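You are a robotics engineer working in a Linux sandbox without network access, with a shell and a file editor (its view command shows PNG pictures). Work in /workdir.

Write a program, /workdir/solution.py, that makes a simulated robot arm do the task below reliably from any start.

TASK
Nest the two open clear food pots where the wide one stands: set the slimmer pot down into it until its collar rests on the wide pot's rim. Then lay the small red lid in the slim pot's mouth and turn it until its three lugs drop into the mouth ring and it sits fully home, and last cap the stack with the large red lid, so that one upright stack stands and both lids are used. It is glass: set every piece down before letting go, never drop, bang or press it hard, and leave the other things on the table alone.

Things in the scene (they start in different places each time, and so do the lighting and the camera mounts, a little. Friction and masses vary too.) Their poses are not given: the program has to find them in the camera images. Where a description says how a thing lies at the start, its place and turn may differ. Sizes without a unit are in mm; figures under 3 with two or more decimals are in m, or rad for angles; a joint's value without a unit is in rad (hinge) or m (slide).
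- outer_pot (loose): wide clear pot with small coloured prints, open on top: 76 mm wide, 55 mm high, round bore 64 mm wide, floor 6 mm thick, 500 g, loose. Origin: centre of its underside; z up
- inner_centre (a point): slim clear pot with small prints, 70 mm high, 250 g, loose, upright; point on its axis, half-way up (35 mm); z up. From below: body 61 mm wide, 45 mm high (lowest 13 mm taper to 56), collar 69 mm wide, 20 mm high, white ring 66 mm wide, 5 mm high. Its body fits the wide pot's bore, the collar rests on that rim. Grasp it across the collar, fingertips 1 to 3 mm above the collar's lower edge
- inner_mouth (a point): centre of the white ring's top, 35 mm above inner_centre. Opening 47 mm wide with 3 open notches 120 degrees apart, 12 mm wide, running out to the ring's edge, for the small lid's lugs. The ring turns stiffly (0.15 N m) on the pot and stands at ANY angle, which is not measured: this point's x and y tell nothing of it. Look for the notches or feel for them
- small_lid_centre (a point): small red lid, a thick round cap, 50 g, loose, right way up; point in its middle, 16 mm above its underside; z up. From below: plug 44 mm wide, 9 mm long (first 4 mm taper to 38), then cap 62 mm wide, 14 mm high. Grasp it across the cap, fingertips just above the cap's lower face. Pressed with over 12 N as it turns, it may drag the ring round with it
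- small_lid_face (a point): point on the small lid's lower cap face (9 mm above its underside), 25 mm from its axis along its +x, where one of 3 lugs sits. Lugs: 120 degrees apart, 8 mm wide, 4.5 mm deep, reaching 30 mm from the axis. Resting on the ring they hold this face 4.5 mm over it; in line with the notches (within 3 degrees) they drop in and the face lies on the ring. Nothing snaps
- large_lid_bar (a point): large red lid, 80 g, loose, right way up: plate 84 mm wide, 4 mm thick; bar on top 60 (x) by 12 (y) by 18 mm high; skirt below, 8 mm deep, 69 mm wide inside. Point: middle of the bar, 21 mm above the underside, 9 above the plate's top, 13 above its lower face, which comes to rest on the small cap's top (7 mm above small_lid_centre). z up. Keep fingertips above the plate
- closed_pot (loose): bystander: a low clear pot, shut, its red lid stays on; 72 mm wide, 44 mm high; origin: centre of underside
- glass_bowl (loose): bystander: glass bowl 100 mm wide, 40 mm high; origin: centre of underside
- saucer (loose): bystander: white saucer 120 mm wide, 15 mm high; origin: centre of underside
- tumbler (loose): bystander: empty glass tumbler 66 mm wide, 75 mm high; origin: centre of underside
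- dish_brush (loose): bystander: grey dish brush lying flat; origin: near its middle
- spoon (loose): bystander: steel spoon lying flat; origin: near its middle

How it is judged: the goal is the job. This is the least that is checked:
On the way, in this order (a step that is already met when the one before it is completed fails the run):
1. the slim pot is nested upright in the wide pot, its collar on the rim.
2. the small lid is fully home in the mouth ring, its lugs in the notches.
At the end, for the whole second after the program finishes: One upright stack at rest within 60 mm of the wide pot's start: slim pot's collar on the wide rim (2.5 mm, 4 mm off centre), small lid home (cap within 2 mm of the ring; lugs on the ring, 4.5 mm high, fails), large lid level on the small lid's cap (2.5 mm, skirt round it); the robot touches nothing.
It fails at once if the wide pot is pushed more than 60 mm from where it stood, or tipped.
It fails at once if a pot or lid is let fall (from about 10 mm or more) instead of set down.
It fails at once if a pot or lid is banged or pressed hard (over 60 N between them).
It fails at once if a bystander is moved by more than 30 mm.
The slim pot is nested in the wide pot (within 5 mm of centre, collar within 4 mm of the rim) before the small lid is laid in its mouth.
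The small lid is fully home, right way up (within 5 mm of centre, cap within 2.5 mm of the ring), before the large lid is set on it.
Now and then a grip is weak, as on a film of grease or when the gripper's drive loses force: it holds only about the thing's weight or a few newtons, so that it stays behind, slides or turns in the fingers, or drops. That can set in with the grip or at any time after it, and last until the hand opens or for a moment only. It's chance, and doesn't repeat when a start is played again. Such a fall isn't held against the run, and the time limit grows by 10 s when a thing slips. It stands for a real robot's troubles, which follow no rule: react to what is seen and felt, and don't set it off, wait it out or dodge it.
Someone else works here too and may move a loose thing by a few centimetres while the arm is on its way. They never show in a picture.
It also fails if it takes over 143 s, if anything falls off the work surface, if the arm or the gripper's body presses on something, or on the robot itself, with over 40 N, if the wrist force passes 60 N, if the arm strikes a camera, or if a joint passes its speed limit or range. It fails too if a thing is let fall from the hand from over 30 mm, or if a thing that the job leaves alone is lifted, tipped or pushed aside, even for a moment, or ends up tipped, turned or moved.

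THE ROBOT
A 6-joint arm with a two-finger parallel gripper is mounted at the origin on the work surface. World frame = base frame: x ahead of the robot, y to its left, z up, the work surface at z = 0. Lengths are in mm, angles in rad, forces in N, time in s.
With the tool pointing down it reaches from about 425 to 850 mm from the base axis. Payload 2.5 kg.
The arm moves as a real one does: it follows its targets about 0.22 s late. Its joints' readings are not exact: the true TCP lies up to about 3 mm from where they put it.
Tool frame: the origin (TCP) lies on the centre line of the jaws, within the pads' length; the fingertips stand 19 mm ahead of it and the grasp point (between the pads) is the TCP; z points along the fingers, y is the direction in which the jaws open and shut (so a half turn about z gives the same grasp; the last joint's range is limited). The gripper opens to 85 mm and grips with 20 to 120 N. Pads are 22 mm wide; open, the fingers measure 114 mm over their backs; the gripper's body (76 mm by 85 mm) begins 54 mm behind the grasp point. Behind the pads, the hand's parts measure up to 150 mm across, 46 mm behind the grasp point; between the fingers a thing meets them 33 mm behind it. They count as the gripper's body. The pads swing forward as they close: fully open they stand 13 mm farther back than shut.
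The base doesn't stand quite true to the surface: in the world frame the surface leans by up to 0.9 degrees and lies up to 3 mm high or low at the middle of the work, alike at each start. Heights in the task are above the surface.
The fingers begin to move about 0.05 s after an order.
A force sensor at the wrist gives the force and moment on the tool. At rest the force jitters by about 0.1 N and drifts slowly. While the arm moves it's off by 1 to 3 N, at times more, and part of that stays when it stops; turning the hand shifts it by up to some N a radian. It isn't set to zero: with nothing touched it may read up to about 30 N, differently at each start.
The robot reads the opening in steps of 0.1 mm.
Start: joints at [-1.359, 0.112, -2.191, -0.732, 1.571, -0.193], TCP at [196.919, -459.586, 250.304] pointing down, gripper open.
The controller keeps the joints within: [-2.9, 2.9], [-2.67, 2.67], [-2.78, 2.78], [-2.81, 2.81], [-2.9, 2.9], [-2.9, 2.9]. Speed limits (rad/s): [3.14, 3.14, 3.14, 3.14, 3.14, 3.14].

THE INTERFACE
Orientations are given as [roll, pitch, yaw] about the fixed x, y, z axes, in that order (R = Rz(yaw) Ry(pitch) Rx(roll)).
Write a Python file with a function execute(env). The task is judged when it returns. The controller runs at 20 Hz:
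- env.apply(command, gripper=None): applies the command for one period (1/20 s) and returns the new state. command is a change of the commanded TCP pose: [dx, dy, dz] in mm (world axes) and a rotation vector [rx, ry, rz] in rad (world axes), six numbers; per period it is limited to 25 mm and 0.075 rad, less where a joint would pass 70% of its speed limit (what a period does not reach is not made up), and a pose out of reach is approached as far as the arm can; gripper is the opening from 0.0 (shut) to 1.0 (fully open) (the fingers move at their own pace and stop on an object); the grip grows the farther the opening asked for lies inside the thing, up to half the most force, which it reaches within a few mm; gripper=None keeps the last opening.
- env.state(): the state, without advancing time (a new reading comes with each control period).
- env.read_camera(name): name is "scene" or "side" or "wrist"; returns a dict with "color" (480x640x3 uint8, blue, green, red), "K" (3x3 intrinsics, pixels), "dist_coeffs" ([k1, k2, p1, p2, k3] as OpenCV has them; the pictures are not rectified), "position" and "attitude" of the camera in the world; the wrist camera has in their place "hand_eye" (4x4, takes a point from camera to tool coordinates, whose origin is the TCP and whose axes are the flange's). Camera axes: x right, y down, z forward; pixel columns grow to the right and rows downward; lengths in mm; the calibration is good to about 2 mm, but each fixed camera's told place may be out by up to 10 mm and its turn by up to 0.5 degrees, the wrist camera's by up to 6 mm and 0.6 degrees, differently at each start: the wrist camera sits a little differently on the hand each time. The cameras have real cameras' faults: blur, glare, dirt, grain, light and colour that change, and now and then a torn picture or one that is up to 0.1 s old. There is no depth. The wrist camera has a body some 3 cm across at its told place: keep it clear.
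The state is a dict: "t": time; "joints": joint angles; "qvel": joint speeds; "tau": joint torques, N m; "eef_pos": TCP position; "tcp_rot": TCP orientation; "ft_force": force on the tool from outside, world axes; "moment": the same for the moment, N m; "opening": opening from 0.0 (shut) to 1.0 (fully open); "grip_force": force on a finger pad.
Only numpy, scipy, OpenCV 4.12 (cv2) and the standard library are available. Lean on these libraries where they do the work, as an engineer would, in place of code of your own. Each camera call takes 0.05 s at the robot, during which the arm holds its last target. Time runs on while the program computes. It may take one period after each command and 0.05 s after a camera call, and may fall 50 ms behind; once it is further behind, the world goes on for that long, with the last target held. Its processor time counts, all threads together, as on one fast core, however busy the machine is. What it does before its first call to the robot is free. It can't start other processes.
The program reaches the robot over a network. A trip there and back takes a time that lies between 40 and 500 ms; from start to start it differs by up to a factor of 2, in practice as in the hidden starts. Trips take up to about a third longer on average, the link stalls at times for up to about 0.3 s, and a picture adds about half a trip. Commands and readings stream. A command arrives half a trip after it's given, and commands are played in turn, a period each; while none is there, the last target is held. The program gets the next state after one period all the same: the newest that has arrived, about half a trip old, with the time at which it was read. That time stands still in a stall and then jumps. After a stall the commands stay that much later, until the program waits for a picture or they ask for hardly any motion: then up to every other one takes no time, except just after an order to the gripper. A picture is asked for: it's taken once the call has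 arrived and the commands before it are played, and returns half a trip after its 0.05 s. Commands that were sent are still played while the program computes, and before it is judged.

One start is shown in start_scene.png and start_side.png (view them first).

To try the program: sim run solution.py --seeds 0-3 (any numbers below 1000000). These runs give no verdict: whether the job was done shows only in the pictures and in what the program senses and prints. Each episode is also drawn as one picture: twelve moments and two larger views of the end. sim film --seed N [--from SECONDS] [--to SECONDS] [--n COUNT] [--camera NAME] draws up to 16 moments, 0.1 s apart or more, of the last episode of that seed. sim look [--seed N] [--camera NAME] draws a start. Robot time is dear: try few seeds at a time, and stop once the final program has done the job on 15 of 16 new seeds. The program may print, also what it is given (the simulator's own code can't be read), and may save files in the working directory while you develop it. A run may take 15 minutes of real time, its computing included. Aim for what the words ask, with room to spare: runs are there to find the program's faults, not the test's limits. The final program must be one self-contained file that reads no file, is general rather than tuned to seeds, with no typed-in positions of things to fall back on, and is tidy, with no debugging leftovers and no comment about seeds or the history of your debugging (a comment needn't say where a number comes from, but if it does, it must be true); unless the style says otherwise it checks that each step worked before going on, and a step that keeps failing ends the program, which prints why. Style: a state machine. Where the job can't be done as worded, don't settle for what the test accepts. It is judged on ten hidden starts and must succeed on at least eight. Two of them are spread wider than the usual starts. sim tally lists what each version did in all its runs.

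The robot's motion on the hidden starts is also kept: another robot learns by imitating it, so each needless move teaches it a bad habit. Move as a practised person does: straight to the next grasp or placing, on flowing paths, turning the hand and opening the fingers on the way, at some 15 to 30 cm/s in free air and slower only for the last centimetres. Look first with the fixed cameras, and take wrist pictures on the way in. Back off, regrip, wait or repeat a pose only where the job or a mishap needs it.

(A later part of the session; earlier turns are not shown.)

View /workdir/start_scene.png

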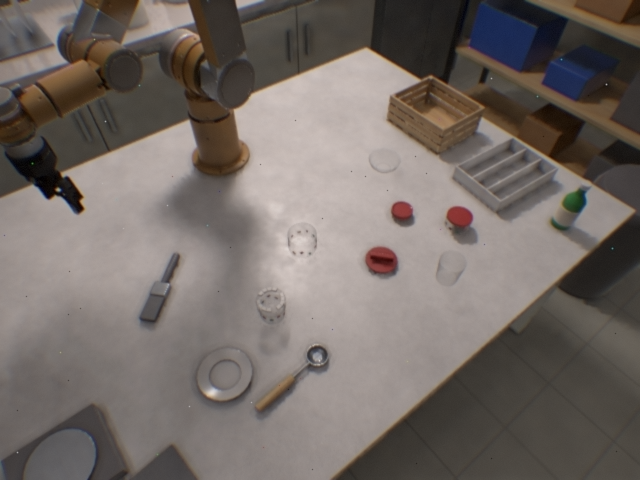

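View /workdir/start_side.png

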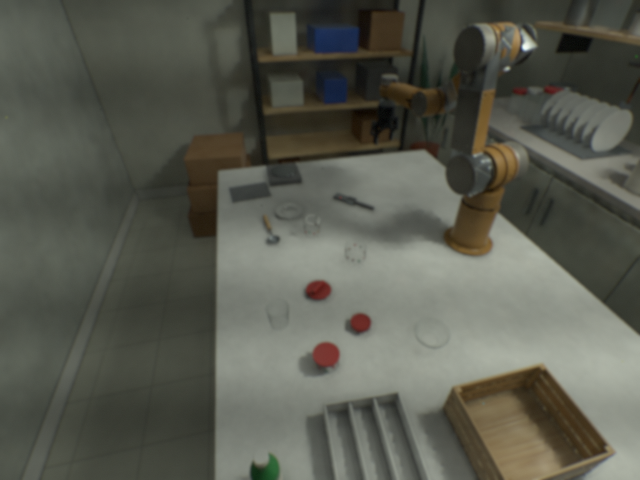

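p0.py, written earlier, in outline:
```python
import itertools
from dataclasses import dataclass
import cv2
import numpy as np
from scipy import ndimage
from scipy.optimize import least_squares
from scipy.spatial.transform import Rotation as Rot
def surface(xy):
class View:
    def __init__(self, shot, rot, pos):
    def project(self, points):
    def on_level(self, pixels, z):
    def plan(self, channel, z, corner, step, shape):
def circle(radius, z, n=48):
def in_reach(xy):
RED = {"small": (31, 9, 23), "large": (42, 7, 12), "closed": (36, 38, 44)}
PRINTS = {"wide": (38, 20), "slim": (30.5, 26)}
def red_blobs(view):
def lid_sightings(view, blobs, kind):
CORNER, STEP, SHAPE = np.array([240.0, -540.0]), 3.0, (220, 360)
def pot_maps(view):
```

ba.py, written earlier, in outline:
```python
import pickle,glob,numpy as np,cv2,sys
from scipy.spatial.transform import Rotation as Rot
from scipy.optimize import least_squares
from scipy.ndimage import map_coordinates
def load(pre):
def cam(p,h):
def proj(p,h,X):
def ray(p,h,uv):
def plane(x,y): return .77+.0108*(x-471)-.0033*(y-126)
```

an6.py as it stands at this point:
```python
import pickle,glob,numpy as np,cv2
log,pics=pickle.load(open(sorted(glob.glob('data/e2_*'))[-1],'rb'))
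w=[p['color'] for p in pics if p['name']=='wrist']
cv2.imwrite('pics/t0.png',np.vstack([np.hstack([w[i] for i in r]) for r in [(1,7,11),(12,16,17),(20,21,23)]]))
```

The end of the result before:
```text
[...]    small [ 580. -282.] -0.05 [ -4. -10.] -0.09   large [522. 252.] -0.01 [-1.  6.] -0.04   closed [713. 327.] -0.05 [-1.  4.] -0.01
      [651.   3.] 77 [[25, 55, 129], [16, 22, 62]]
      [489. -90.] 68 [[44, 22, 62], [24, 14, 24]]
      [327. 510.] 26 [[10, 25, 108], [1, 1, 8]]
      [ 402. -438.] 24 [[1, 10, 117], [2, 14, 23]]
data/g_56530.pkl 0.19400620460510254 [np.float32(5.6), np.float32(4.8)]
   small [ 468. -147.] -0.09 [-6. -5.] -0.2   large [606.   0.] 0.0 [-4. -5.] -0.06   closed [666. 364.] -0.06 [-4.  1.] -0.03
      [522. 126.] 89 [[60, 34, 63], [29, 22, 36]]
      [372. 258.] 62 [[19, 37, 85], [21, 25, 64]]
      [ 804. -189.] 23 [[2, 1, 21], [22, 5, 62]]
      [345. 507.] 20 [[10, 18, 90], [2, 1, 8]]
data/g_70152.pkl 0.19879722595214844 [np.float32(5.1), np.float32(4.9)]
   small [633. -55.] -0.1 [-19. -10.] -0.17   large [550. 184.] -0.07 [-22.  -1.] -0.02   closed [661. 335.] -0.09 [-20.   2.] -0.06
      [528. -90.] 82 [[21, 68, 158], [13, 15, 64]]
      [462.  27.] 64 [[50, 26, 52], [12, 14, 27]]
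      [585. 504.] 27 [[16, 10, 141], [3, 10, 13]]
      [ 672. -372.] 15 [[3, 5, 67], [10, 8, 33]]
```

```bash
cd /workdir; cat > p1.py <<'E'
from p0 import *

class Edges:
    """Gradient of a picture channel, scaled by the contrast around each pixel."""

    def __init__(self, view, channel, blur, floor):
        self.view = view
        smooth = cv2.GaussianBlur(channel, (0, 0), blur)
        gradient = np.dstack([cv2.Scharr(smooth, cv2.CV_32F, *d) / 32 for d in ((1, 0), (0, 1))])
        contrast = np.sqrt(cv2.blur((gradient ** 2).sum(2), (17, 17)))
        self.gradient = gradient / (contrast + floor)[..., None]

    def across(self, points, ahead):
        """Gradient across each edge piece (points -> ahead), positive if the channel rises to its right in the picture."""
        pixel = self.view.project(points).astype(np.float32)
        along = self.view.project(ahead) - pixel
        g = cv2.remap(self.gradient, pixel, None, cv2.INTER_LINEAR)
        return (g[..., 1] * along[..., 0] - g[..., 0] * along[..., 1]) / np.linalg.norm(along, axis=-1)


def climb(score, start, step, rounds=5, reach=1):
    """Maximise a batched score on ever finer grids. A step of zero holds that coordinate."""
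    best, step = np.array(start, float), np.array(step, float)
    grid = np.array(list(itertools.product(*[range(-reach, reach + 1) if s else [0] for s in step])))
    for _ in range(6 * rounds):
        tries = best + grid * step
        values = score(tries)
        k = values.argmax()
        best = tries[k]
        if np.abs(grid[k]).max() < reach:
            step, rounds = step / 2, rounds - 1
            if not rounds: break
    return best, values[k]

def polyline(corners, gap=1.5):
    corners=np.asarray(corners,float)
    out=[]
    for a,b in zip(corners[:-1],corners[1:]):
        n=max(int(np.linalg.norm(b-a)/gap),1); u=(np.arange(n)[:,None]+.5)/n
        p=a+(b-a)*u; out.append(np.stack([p,p+(b-a)*.01],1))
    return np.concatenate(out)
E
cat > an10.py <<'E'
from p1 import *
import ba,glob,pickle
np.set_printoptions(suppress=True,precision=2,linewidth=200)
w=ba.load('e2'); h=np.load('data/h1.npy')[:6]
def tview(p,h):
    H=p['hand_eye']; return View(p,Rot.from_rotvec(np.radians(h[3:6])).as_matrix()@H[:3,:3],H[:3,3]+h[:3])
for p in [w[0],w[2],w[3],w[8],w[14]]:
    v=tview(p,h); E=Edges(v,v.image[...,1],1,2)
    out=[]
    for s in (-1,1):
        for c,d in [([[11,s*44,6],[11,s*48.5,6]],0),([[8,s*42.5,6],[-6,s*42.5,6]],1),([[-11,s*42.5,2],[-11,s*42.5,-12]],1),([[11,s*49,3],[11,s*49,-1]],1)]:
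            L=polyline(c,.7); o=np.arange(-3,3,.05); Q=L[None]+o[:,None,None,None]*np.eye(3)[d]
            a=E.across(Q[:,:,0],Q[:,:,1]).mean(1); k=np.abs(a).argmax(); out.append((o[k],a[k]))
    print(np.array(out).T)
E
python3 an10.py
```

```text
[[-1.    0.9   0.05 -0.   -0.5   0.45  1.05  1.3 ]
 [ 1.54 -2.07 -1.95  1.31 -1.55  2.1   2.08 -1.3 ]]
[[-1.    0.9   0.15 -0.   -0.5   0.4   1.05 -3.  ]
 [ 1.77 -2.11 -1.97  1.45 -0.97  1.99  2.05 -0.69]]
[[-1.    0.9   0.05 -0.   -0.5   0.4   1.05 -3.  ]
 [ 1.37 -2.06 -1.93  0.99 -0.89  1.92  1.98 -0.75]]
[[-1.    0.9   0.15 -0.   -0.05  0.35  1.    1.3 ]
 [ 1.82 -2.03 -1.99  1.56 -1.58  2.02  2.01 -1.25]]
[[-1.    1.    0.2  -0.05 -0.05  0.35  0.95  1.35]
 [ 1.84 -2.02 -1.93  1.54 -1.65  1.99  1.97 -1.39]]
```

```bash
cd /workdir; cat >> p1.py <<'E'

UP = np.array([0.0, 0.0, 1.0])

def loop(radius, z, n=72):
    p = circle(radius, z, n)
    return np.stack([p, p + 0.01 * np.cross(UP, p)], 1)

class Outline:
    def __init__(self, always=(), facing=(), averted=(), signed=True):
        groups = [(np.concatenate(g), side) for g, side in ((always, 0), (facing, 1), (averted, -1)) if len(g)]
        self.pieces = np.concatenate([g for g, _ in groups])
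        self.side = np.concatenate([np.full(len(g), side) for g, side in groups])
        self.signed = signed

    def values(self, edges, poses):
        turn = Rot.from_rotvec(poses[:, 3:] * UP).as_matrix()
        placed = (self.pieces.reshape(-1, 3) @ turn.transpose(0, 2, 1) + poses[:, None, :3])
        points, ahead = placed[:, 0::2], placed[:, 1::2]
        along, sight = ahead - points, edges.view.pos - points
        faces = np.sign(along[..., 1] * sight[..., 0] - along[..., 0] * sight[..., 1])
        seen = faces * self.side >= 0
        across = -edges.across(points, ahead)
        return (across if self.signed else np.abs(across)), seen, points

    def score(self, edges, poses):
        v, seen, _ = self.values(edges, poses)
        return (v * seen).sum(1) / seen.sum(1)

def cylinder(radius, low, high):
    return Outline(facing=[loop(radius, low)], averted=[loop(radius, high)])

def ring(ri=23.9, ro=33.2, half=12.3):
    top = []
    for k in range(3):
        a = np.radians(np.linspace(half, 120 - half, 5) + 120 * k)
        unit = np.c_[np.cos(a), np.sin(a), np.zeros(5)]
        top.append(polyline(np.r_[ro * unit, ri * unit[::-1], ro * unit[:1]] + 70 * UP, 3.0))
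    return Outline(always=top, facing=[t - 5 * UP for t in top], signed=False)

def pads(xf=10.4,xb=-10,y=42.25,z=6):
    one = np.concatenate([polyline(c, 0.8) for c in ([[xf, y + 6, z], [xf, y + 1.5, z]], [[8, y, z], [-6, y, z]], [[xb, y, z - 4], [xb, y, z - 18]])])
    return np.r_[one, one[:, ::-1] * [1, -1, 1]]

def mount(shot, P):
    H = np.asarray(shot["hand_eye"], float)
    view = View(shot, H[:3, :3], H[:3, 3])
    def score(edges):
        def f(e):
            moved = (P.reshape(-1, 3) - H[:3, 3] - e[:, None, :3]) @ Rot.from_rotvec(e[:, 3:] * H[:3, 2]).as_matrix() + H[:3, 3]
            return edges.across(moved[:, 0::2], moved[:, 1::2]).mean(1)
        return f
    e, q = climb(score(Edges(view, view.image[..., 1], 3, 2)), np.zeros(4), [2, 2, 2, 0], 1, 4)
    e, q = climb(score(Edges(view, view.image[..., 1], 1, 2)), e, [.8, .8, 1.6, .006], 5)
    return e, q
E
cat > an10.py <<'E'
from p1 import *
import ba,glob,pickle,time
np.set_printoptions(suppress=True,precision=3,linewidth=200)
w=ba.load('e2'); h=np.load('data/h1.npy')[:6]
for xb in [-11,-10,-9,-8]:
  print(xb,[mount(p,pads(xb=xb)) for p in (w[0],w[8])])
t=time.time()
for p in w[:20:2]: print(mount(p,pads()))
print(time.time()-t)
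for g in sorted(glob.glob('data/g_*')): print(g,mount(pickle.load(open(g,'rb'))['wrist'],pads()))
E
python3 an10.py
```

```text
-11 [(array([ 3.65 ,  3.4  ,  3.6  , -0.003]), np.float64(1.8241176880750078)), (array([3.8, 3.6, 3.4, 0. ]), np.float64(1.7959756827926736))]
-10 [(array([4.4  , 3.75 , 3.3  , 0.003]), np.float64(1.9598730109470814)), (array([4.45 , 3.8  , 3.2  , 0.004]), np.float64(1.946160125235723))]
-9 [(array([5.05 , 3.8  , 3.   , 0.004]), np.float64(1.9903800442200539)), (array([5.05 , 3.85 , 2.9  , 0.005]), np.float64(1.966470371142317))]
-8 [(array([5.6  , 4.   , 2.7  , 0.009]), np.float64(1.8886212614136606)), (array([5.6 , 4.1 , 2.6 , 0.01]), np.float64(1.852509156334278))]
(array([4.4  , 3.75 , 3.3  , 0.003]), np.float64(1.9598730109470814))
(array([4.4  , 3.8  , 3.3  , 0.005]), np.float64(1.9024862347861642))
(array([4.4  , 3.75 , 3.3  , 0.003]), np.float64(1.8923450382529985))
(array([4.45 , 3.8  , 3.2  , 0.004]), np.float64(1.8999491233357662))
(array([4.45 , 3.8  , 3.2  , 0.004]), np.float64(1.946160125235723))
(array([4.35 , 3.7  , 3.4  , 0.003]), np.float64(1.9763271499350055))
(array([4.55 , 3.8  , 3.   , 0.004]), np.float64(1.961142896142574))
(array([4.55 , 3.8  , 3.   , 0.004]), np.float64(1.9281748980545195))
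(array([4.5  , 3.75 , 3.1  , 0.003]), np.float64(1.911954680534011))
(array([4.55 , 3.8  , 3.   , 0.004]), np.float64(1.90654697564696))
0.6678776741027832
data/g_27720.pkl (array([2.3  , 1.4  , 3.6  , 0.005]), np.float64(1.9597036670248302))
data/g_28336.pkl (array([ 6.95 , -2.4  ,  0.4  , -0.006]), np.float64(1.9983877286279328))
data/g_34164.pkl (array([ 5.15 , -1.9  ,  4.1  ,  0.007]), np.float64(2.009181924084752))
data/g_35092.pkl (array([ 1.1  ,  5.   ,  5.7  , -0.001]), np.float64(1.6624110267956014))
data/g_36841.pkl (array([ 2.3  , -2.1  ,  6.4  ,  0.003]), np.float64(2.014723802642178))
data/g_37422.pkl (array([ 5.55 ,  3.55 , -0.5  ,  0.005]), np.float64(2.000139415722896))
data/g_39070.pkl (array([4.5  , 3.8  , 3.1  , 0.004]), np.float64(1.9176588254163902))
data/g_39527.pkl (array([ 2.4  , -2.8  ,  3.3  , -0.001]), np.float64(1.824809893379321))
data/g_40014.pkl (array([ 0.15 ,  0.05 ,  5.8  , -0.001]), np.float64(1.9280547640581187))
data/g_42548.pkl (array([-1.95 , -2.   , -0.5  , -0.005]), np.float64(1.8150597248679436))
data/g_49983.pkl (array([ 1.1  , -0.25 , -2.6  ,  0.006]), np.float64(2.009015620581973))
data/g_51998.pkl (array([ 4.8, -1.7,  3.2,  0. ]), np.float64(1.9558152931941424))
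data/g_52355.pkl (array([ 6.7  , -1.45 ,  1.1  , -0.006]), np.float64(1.929384668375581))
data/g_52866.pkl (array([ 1.7  , -0.5  ,  4.8  ,  0.002]), np.float64(1.93677905842427))
data/g_56530.pkl (array([ 2.35 , -3.5  ,  4.6  , -0.004]), np.float64(1.938919849009043))
data/g_70152.pkl (array([ 3.65 ,  1.4  ,  3.2  , -0.006]), np.float64(1.9924069172372543))
```

```bash
cd /workdir; cat > an11.py <<'E'
from p1 import *
import ba,glob,pickle,time
np.set_printoptions(suppress=True,precision=2,linewidth=200)
w=ba.load('e2'); w1=ba.load('e1')
e,_=mount(w[0],pads(xb=-9.4)); print(e)
def wview(p):
    H=p['hand_eye']; R=Rot.from_euler('xyz',p['after']['tcp_rot']).as_matrix()
    return View(p,R@Rot.from_rotvec(e[3]*H[:3,2]).as_matrix()@H[:3,:3],p['after']['eef_pos']+R@(H[:3,3]+e[:3]))
def run(name,ims,O,ch,c,blur,floor,yaw=0):
    print(name); z=ba.plane(*c)
    for p in ims:
        v=wview(p); E=Edges(v,ch(v),blur,floor); t=time.time()
        s=np.r_[c,z,0]
        if yaw:
            T=s+np.arange(0,2.09,.035)[:,None]*[0,0,0,1]; s=T[O.score(E,T).argmax()]
        a,q=climb(lambda x:O.score(E,x),s,[.7,.7,0,.02*yaw],4)
        b,q2=climb(lambda x:O.score(E,x),a,[.4,.4,1.5,.01*yaw],4)
        print('  ',a-[0,0,z,0],round(q,2),b-[0,0,z,0],round(q2,2),v.pos[2].round(),round(time.time()-t,3))
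run('large',w[:5]+w1[:3],cylinder(42,6,12),lambda v:-v.red,(546.6,-187),1,2)
run('small',w[5:11]+w1[3:6],cylinder(31,9,23),lambda v:-v.red,(665,-21),1,2)
run('wide',w[13:17]+w1[6:10],cylinder(38,0,55),lambda v:v.grey,(574.2,32.5),.8,.003)
run('slim',w[17:21]+w1[9:12],ring(),lambda v:v.grey,(569.5,215.4),.8,.003,1)
E
python3 an11.py
```

```text
[4.85 3.75 3.2  0.  ]
large
   [ 539.25 -181.31    0.      0.  ] -0.1 [ 539.25 -181.31    0.      0.  ] -0.1 191.0 0.007
   [ 535.05 -177.2     0.      0.  ] -0.06 [ 534.1  -176.1    -4.88    0.  ] -0.03 191.0 0.012
   [ 539.95 -192.34    0.      0.  ] -0.09 [ 540.1  -192.44    0.56    0.  ] -0.09 191.0 0.008
   [ 538.99 -191.46    0.      0.  ] -0.09 [ 539.54 -191.41    2.62    0.  ] -0.09 191.0 0.015
   [ 555.35 -192.42    0.      0.  ] -0.07 [ 555.15 -192.62   -2.44    0.  ] -0.06 191.0 0.014
   [ 533.12 -197.94    0.      0.  ] -0.03 [ 533.82 -198.89    8.06    0.  ] -0.02 306.0 0.022
   [ 555.44 -178.25    0.      0.  ] -0.09 [ 555.99 -173.35  -17.06    0.  ] 0.02 237.0 0.025
   [ 538.2  -196.27    0.      0.  ] -0.09 [ 537.55 -196.32   -1.31    0.  ] -0.08 236.0 0.013
small
   [666.14 -26.51   0.     0.  ] -0.18 [665.34 -24.16  26.81   0.  ] -0.08 261.0 0.03
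   [665.   -26.86   0.     0.  ] -0.11 [664.6  -24.41  20.06   0.  ] 0.0 206.0 0.027
   [670.16 -21.96   0.     0.  ] -0.12 [671.91 -22.66   7.31   0.  ] -0.1 206.0 0.017
   [661.24 -26.42   0.     0.  ] -0.14 [660.39 -26.47   8.06   0.  ] -0.1 206.0 0.017
   [660.89 -26.07   0.     0.  ] -0.12 [660.74 -27.32   3.75   0.  ] -0.09 206.0 0.018
   [662.81 -13.83   0.     0.  ] -0.14 [662.51 -14.58   8.81   0.  ] -0.11 206.0 0.016
   [657.82 -26.95   0.     0.  ] -0.18 [661.72 -26.95  13.12   0.  ] -0.17 305.0 0.023
   [666.84 -13.13   0.     0.  ] -0.15 [667.44 -13.83   5.44   0.  ] -0.14 237.0 0.015
   [657.82 -24.15   0.     0.  ] -0.12 [659.32 -23.9    6.75   0.  ] -0.11 236.0 0.016
wide
   [577.26  36.     0.     0.  ] 0.06 [577.16  35.05   5.44   0.  ] 0.12 246.0 0.014
   [568.51  33.02   0.     0.  ] -0.03 [568.46  33.02   0.94   0.  ] -0.02 246.0 0.012
   [577.  36.   0.   0.] -0.21 [579.1   36.35  11.06   0.  ] 0.05 246.0 0.016
   [575.78  35.21   0.     0.  ] 0.45 [575.78  35.06  -0.19   0.  ] 0.45 186.0 0.011
   [577.09  28.04   0.     0.  ] -0.25 [580.09  27.14   9.56   0.  ] -0.15 305.0 0.017
   [571.14  32.67   0.     0.  ] -0.09 [571.49  33.37   7.12   0.  ] 0.02 237.0 0.016
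   [571.57  32.06   0.     0.  ] 0.07 [571.47  32.16  -0.56   0.  ] 0.08 236.0 0.01
   [571.66  34.08   0.     0.  ] -0.07 [572.36  36.03   5.44   0.  ] -0.05 305.0 0.017
slim
   [569.15 217.15   0.     0.87] 1.21 [569.1  217.4    0.56   0.86] 1.22 246.0 0.05
   [570.55 216.01   0.     0.83] 1.1 [570.6  216.26  -1.31   0.84] 1.12 246.0 0.055
   [569.76 215.31   0.     0.86] 1.25 [569.76 215.26   0.19   0.86] 1.25 246.0 0.04
   [570.38 214.35   0.     0.86] 1.17 [570.38 214.35   0.     0.86] 1.17 196.0 0.035
   [570.46 217.15   0.     0.83] 1.26 [570.76 216.85   3.     0.86] 1.33 305.0 0.044
   [570.2  215.58   0.     0.87] 1.33 [570.15 215.58  -0.19   0.87] 1.33 237.0 0.034
   [573.7  215.92   0.     1.71] 0.9 [573.55 216.02  -0.38   1.71] 0.91 236.0 0.043
```

```bash
cd /workdir; sed -i 's/across = -edges.across/across = edges.across/' p1.py; cat >> an11.py <<'E'
def draw(p,O,pose):
    v=wview(p); E=Edges(v,v.grey,.8,.003); val,seen,pts=O.values(E,np.array([pose])); uv=v.project(pts[0][seen[0]]); c=uv.mean(0).astype(int); o=c-85
    a=v.image[o[1]:o[1]+170,o[0]:o[0]+170]; lo,hi=np.percentile(a,[.5,99.8]); a=cv2.resize(np.clip((a-lo)/(hi-lo)*255,0,255).astype(np.uint8),None,fx=5,fy=5,interpolation=cv2.INTER_CUBIC)
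    for q in (uv-o+.5)*5: cv2.circle(a,(int(q[0]),int(q[1])),2,(0,0,255),-1)
    return a
z=ba.plane(570,215)+0
cv2.imwrite('pics/t0.png',np.hstack([draw(w1[11],ring(),[570,215.5,z,.86]),draw(w[19],ring(),[569.76,215.3,z,.86])]))
E
python3 an11.py | head -28
```

View /workdir/pics/t0.png

```text
[4.85 3.75 3.2  0.  ]
large
   [ 546.95 -187.26    0.      0.  ] 1.08 [ 547.35 -186.66   -3.75    0.  ] 1.64 191.0 0.007
   [ 547.04 -187.26    0.      0.  ] 1.07 [ 546.74 -186.21   -4.12    0.  ] 1.62 191.0 0.014
   [ 546.43 -186.47    0.      0.  ] 0.99 [ 545.93 -186.22   -4.12    0.  ] 1.63 191.0 0.013
   [ 546.16 -186.74    0.      0.  ] 0.98 [ 545.76 -186.79   -4.12    0.  ] 1.67 191.0 0.013
   [ 546.08 -186.65    0.      0.  ] 1.13 [ 546.08 -187.05   -3.38    0.  ] 1.65 191.0 0.01
   [ 547.65 -186.47    0.      0.  ] 1.46 [ 546.75 -185.92   -5.44    0.  ] 1.69 306.0 0.015
   [ 546.34 -187.61    0.      0.  ] 1.12 [ 545.74 -186.91   -5.44    0.  ] 1.7 237.0 0.016
   [ 547.83 -187.      0.      0.  ] 1.19 [ 546.23 -186.45   -5.06    0.  ] 1.61 236.0 0.015
small
   [664.74 -20.48   0.     0.  ] 1.21 [664.84 -22.12  -7.31   0.  ] 1.66 261.0 0.017
   [663.86 -21.7    0.     0.  ] 0.85 [664.21 -22.2   -6.75   0.  ] 1.6 206.0 0.013
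   [665.88 -20.21   0.     0.  ] 0.93 [663.53 -21.56  -6.38   0.  ] 1.55 206.0 0.017
   [666.49 -21.26   0.     0.  ] 0.9 [663.49 -19.76  -6.94   0.  ] 1.52 206.0 0.019
   [665.44 -22.84   0.     0.  ] 0.89 [664.79 -19.04  -7.69   0.  ] 1.51 206.0 0.022
   [665.88 -20.3    0.     0.  ] 0.86 [666.28 -20.1   -6.94   0.  ] 1.54 206.0 0.014
   [665.88 -20.12   0.     0.  ] 1.33 [664.28 -19.23  -9.     0.  ] 1.67 305.0 0.014
   [665.7 -22.4   0.    0. ] 0.87 [663.65 -20.65  -9.     0.  ] 1.66 237.0 0.016
   [667.89 -20.91   0.     0.  ] 1.0 [663.94 -19.66  -7.88   0.  ] 1.36 236.0 0.023
wide
   [574.03  32.24   0.     0.  ] 1.65 [574.33  32.29  -1.12   0.  ] 1.77 246.0 0.007
   [574.29  32.94   0.     0.  ] 1.68 [574.19  33.04  -1.12   0.  ] 1.85 246.0 0.006
   [573.33  32.59   0.     0.  ] 1.65 [573.43  32.34  -1.69   0.  ] 1.9 246.0 0.007
   [573.76  32.15   0.     0.  ] 0.99 [573.71  31.4   -1.5    0.  ] 1.27 186.0 0.007
   [572.27  33.02   0.     0.  ] 1.79 [572.27  33.02   0.     0.  ] 1.79 305.0 0.005
   [574.99  31.8    0.     0.  ] 1.13 [573.94  32.55  -3.38   0.  ] 1.94 237.0 0.007
   [576.83  32.85   0.     0.  ] 1.9 [576.53  32.9   -0.56   0.  ] 1.93 236.0 0.007
```

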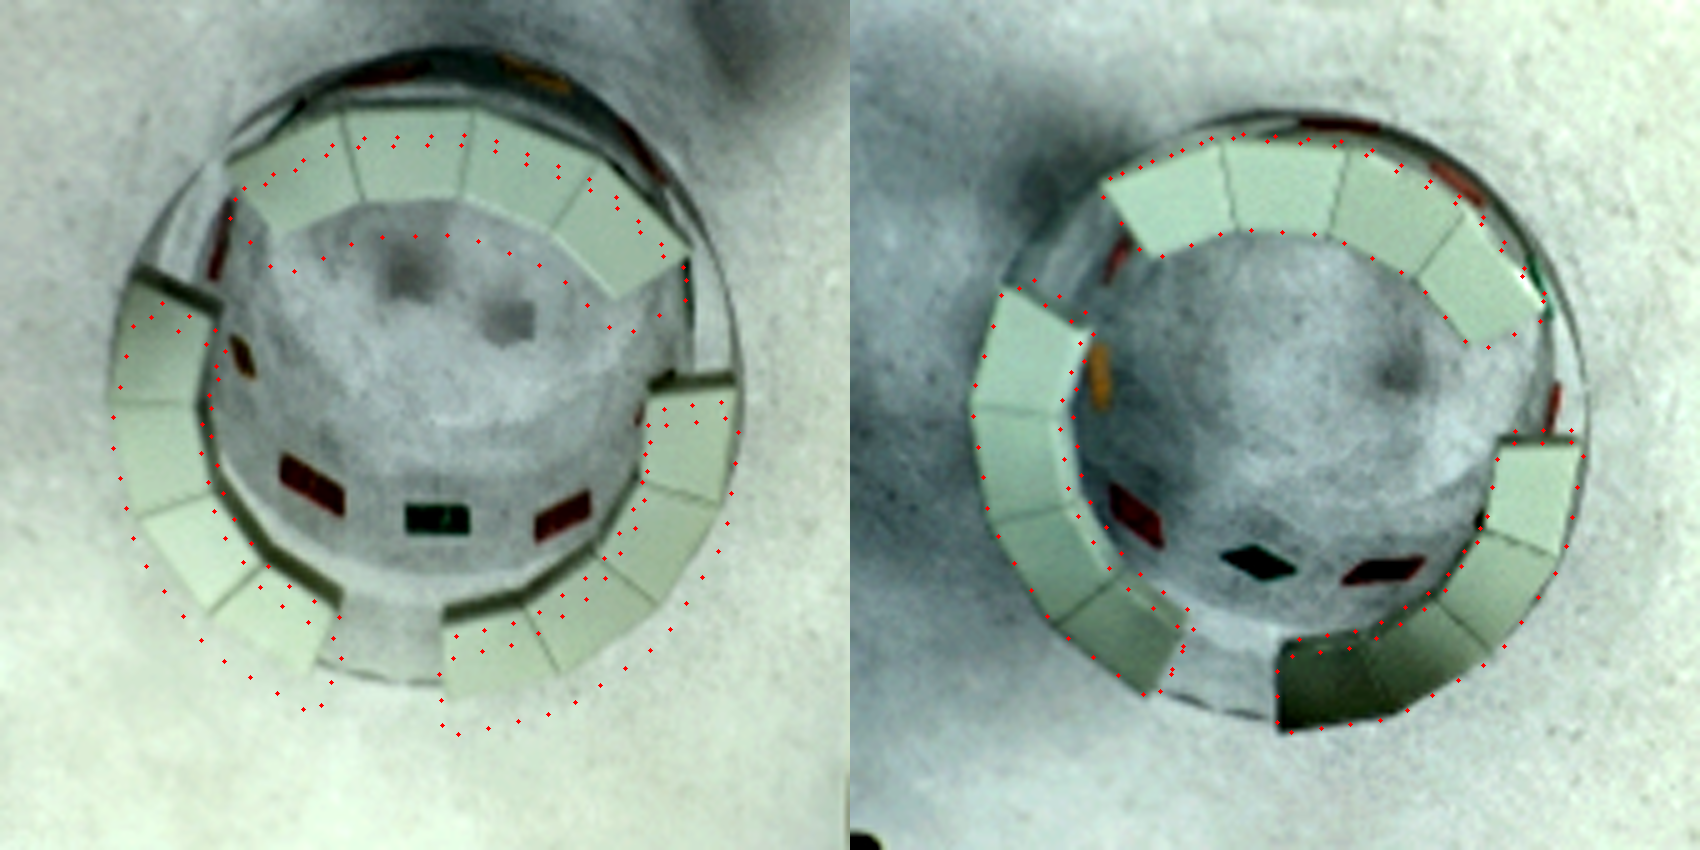

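```bash
cd /workdir; cat > an12.py <<'E'
import pickle,glob,numpy as np
np.set_printoptions(suppress=True,linewidth=200,precision=2)
log,pics=pickle.load(open(sorted(glob.glob('data/e1_*'))[-1],'rb'))
for i,(s,p,r,g) in enumerate(log):
    if 45.9<s['t']<49.3: print(i,round(s['t'],3),p+[.8,-3.81,4.18],s['eef_pos'],s['ft_force'])
log,pics=pickle.load(open(sorted(glob.glob('data/e2_*'))[-1],'rb'))
for (s,p,r,g) in log[-25:]: print(round(s['t'],2),g,round(s['opening']*85,1),s['grip_force'])
E
python3 an12.py
```

```text
696 45.933 [680.8  106.19  21.18] [681.97 106.27  22.07] [ -4.72 -10.14   6.7 ]
697 45.983 [680.8  106.19  21.18] [681.97 106.26  22.07] [ -4.77 -10.19   6.63]
698 46.075 [680.8  106.19  21.18] [681.97 106.26  22.07] [ -4.77 -10.29   6.69]
699 46.125 [680.8  106.19  21.18] [681.96 106.27  22.06] [ -4.77 -10.12   6.66]
700 46.192 [680.8  106.19  21.18] [681.97 106.26  22.07] [ -4.93 -10.29   6.69]
701 46.242 [680.8  106.19  21.18] [681.96 106.27  22.07] [ -4.76 -10.24   6.68]
702 46.292 [680.8  106.19  21.18] [681.96 106.26  22.06] [ -4.74 -10.2    6.75]
703 46.3 [680.8  106.19  21.18] [681.97 106.26  22.06] [ -4.71 -10.27   6.66]
704 46.35 [680.8  106.19  21.18] [681.97 106.26  22.07] [ -4.72 -10.3    6.68]
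705 46.4 [680.8  106.19  21.18] [681.96 106.26  22.07] [ -4.68 -10.14   6.72]
706 46.475 [680.8  106.19  21.18] [681.97 106.27  22.07] [ -4.67 -10.37   6.67]
707 46.525 [680.8  106.19  21.18] [681.97 106.26  22.07] [ -4.96 -10.24   6.82]
708 46.592 [680.8  106.19  21.18] [681.97 106.27  22.07] [ -4.76 -10.2    6.66]
709 46.642 [680.8  106.19  21.18] [681.97 106.26  22.07] [ -4.76 -10.36   6.67]
710 46.692 [680.8  106.19  21.18] [681.97 106.26  22.06] [ -4.64 -10.11   6.69]
711 46.7 [680.8  106.19  21.18] [681.97 106.27  22.07] [ -4.87 -10.39   6.84]
712 46.742 [680.8  106.19  22.91] [681.96 106.26  22.06] [ -4.78 -10.2    6.71]
713 46.792 [680.8  106.19  27.74] [681.97 106.27  22.07] [ -4.83 -10.16   6.65]
714 46.883 [680.8  106.19  35.1 ] [681.96 106.27  22.07] [ -4.73 -10.47   6.57]
715 46.933 [680.8  106.19  44.43] [681.97 106.26  22.07] [ -4.73 -10.25   6.88]
716 46.983 [680.8  106.19  55.17] [681.97 106.26  22.07] [ -4.77 -10.2    6.76]
717 47.033 [680.8  106.19  66.75] [681.97 106.26  22.07] [ -4.72 -10.08   6.7 ]
718 47.083 [680.8  106.19  78.61] [681.97 106.26  22.07] [ -4.73 -10.16   6.79]
719 47.125 [680.8  106.19  90.19] [681.97 106.26  22.07] [ -4.84 -10.3    6.76]
720 47.175 [680.8  106.19 100.93] [681.97 106.26  22.07] [ -4.93 -10.21   6.69]
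721 47.225 [680.8  106.19 110.26] [681.97 106.27  22.07] [ -4.94 -10.27   6.83]
722 47.283 [680.8  106.19 117.62] [681.97 106.27  22.07] [ -4.83 -10.1    6.74]
723 47.333 [680.8  106.19 122.45] [681.97 106.26  22.07] [ -4.74 -10.27   6.86]
724 47.383 [680.8  106.19 124.18] [681.94 106.26  22.1 ] [ -0.03 -10.12   0.66]
725 47.417 [680.83 105.46 123.95] [681.72 106.22  22.14] [ 3.11 -9.92 -3.63]
726 47.467 [680.92 103.32 123.28] [680.42 106.03  22.67] [ 1.76 -9.59 -5.08]
727 47.517 [681.06  99.88 122.21] [679.49 106.    25.66] [ 2.34 -9.51 -5.84]
728 47.575 [681.26  95.23 120.76] [679.73 106.04  33.19] [  1.95 -10.38  -5.92]
729 47.625 [681.5   89.47 118.96] [680.54 106.04  42.1 ] [ 1.44 -9.88 -4.58]
730 47.683 [681.78  82.7  116.84] [681.22 106.03  53.61] [ 1.74 -9.87 -4.8 ]
731 47.733 [682.1   75.   114.43] [681.49 106.07  63.99] [ 0.9  -8.14 -4.55]
732 47.783 [682.45  66.49 111.77] [681.77 106.09  74.8 ] [ 1.24 -8.2  -4.06]
733 47.825 [682.84  57.25 108.89] [682.06 106.09  83.84] [ 1.85 -9.58 -4.4 ]
734 47.875 [683.25  47.38 105.8 ] [682.39 106.09  94.22] [ 2.06 -8.78 -3.83]
735 47.925 [683.68  36.98 102.55] [682.65 106.13 103.51] [ 1.91 -9.55 -3.91]
736 47.933 [684.14  26.14  99.17] [682.69 106.14 104.9 ] [  2.22 -10.    -3.75]
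737 47.983 [684.6   14.97  95.67] [682.86 106.14 112.21] [ 2.31 -9.67 -3.02]
738 48.033 [685.08   3.55  92.11] [682.77 106.11 117.19] [ 2.11 -9.67 -2.51]
739 48.133 [685.56  -8.01  88.49] [681.55 104.44 120.33] [ 1.97 -9.61 -4.18]
740 48.183 [686.04 -19.61  84.87] [681.1  102.18 120.15] [ 2.51 -9.02 -4.71]
741 48.208 [686.52 -31.17  81.25] [680.99 100.66 119.88] [ 2.85 -8.73 -4.73]
742 48.258 [687.   -42.59  77.69] [680.65  96.81 118.92] [ 1.45 -9.21 -3.94]
743 48.308 [687.46 -53.76  74.19] [680.68  91.92 118.16] [ 1.08 -9.51 -5.04]
744 48.358 [687.92 -64.6   70.81] [681.45  86.37 117.74] [ 1.76 -9.82 -4.75]
745 48.408 [688.35 -75.    67.56] [681.86  81.63 116.82] [  2.   -10.06  -3.92]
746 48.458 [688.76 -84.87  64.47] [682.03  77.86 115.58] [ 1.36 -9.34 -4.19]
747 48.508 [689.15 -94.11  61.59] [682.33  72.82 113.98] [ 1.6  -8.06 -4.13]
748 48.558 [ 689.5  -102.62   58.93] [682.72  65.82 111.84] [ 2.64 -9.69 -3.97]
749 48.625 [ 689.82 -110.32   56.52] [683.21  54.7  108.25] [ 1.15 -9.29 -4.51]
750 48.675 [ 690.1  -117.09   54.4 ] [683.6   45.41 105.23] [  1.76 -10.26  -5.65]
751 48.725 [ 690.34 -122.85   52.6 ] [684.06  35.47 102.05] [ 1.51 -9.73 -4.58]
752 48.767 [ 690.54 -127.5    51.15] [684.46  26.78  99.31] [ 3.54 -8.68 -4.34]
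753 48.817 [ 690.68 -130.94   50.08] [684.69  15.99  95.76] [ 1.78 -8.5  -4.53]
754 48.867 [ 690.77 -133.08   49.41] [684.62   5.01  91.75] [ 1.99 -9.22 -3.38]
755 48.908 [ 690.8  -133.81   49.18] [684.74  -4.28  88.48] [ 2.18 -9.04 -4.36]
756 48.958 [ 690.8  -133.81   48.65] [685.2  -15.6   84.94] [ 1.57 -9.83 -4.64]
757 49.017 [ 690.8  -133.81   47.2 ] [685.85 -28.84  80.96] [ 2.44 -9.96 -4.57]
758 49.067 [ 690.8  -133.81   45.08] [686.3  -40.04  77.46] [  2.14 -10.84  -3.42]
759 49.117 [ 690.8  -133.81   42.49] [686.69 -51.04  73.98] [  2.8  -10.53  -4.49]
760 49.158 [ 690.8  -133.81   39.68] [686.99 -59.97  71.14] [  2.4  -10.85  -4.67]
761 49.208 [ 690.8  -133.81   36.87] [687.41 -70.3   67.9 ] [ 1.9  -9.98 -4.81]
762 49.258 [ 690.8  -133.81   34.28] [687.94 -80.08  64.97] [  2.84 -10.45  -4.73]
65.59 0.14 62.1 0.0
65.64 0.14 62.1 0.0
65.74 0.14 62.1 0.0
65.79 0.14 62.1 0.0
65.79 0.14 62.1 0.0
65.83 0.14 62.1 0.0
65.88 0.14 62.1 0.0
65.92 0.14 62.1 0.0
66.06 0.14 62.1 0.0
66.12 0.14 62.1 0.0
66.17 0.14 62.1 0.0
66.22 0.14 55.1 0.0
66.28 0.14 47.8 0.0
66.33 0.14 40.3 0.0
66.37 0.14 33.9 0.0
66.42 0.14 26.5 0.0
66.47 0.14 19.0 0.0
66.49 0.14 15.3 0.0
66.54 0.14 12.1 0.0
66.59 0.14 11.9 0.0
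66.67 0.14 11.9 0.0
66.72 0.14 11.9 0.0
66.77 0.14 11.9 0.0
66.82 0.14 11.9 0.0
66.87 0.14 11.9 0.0
```

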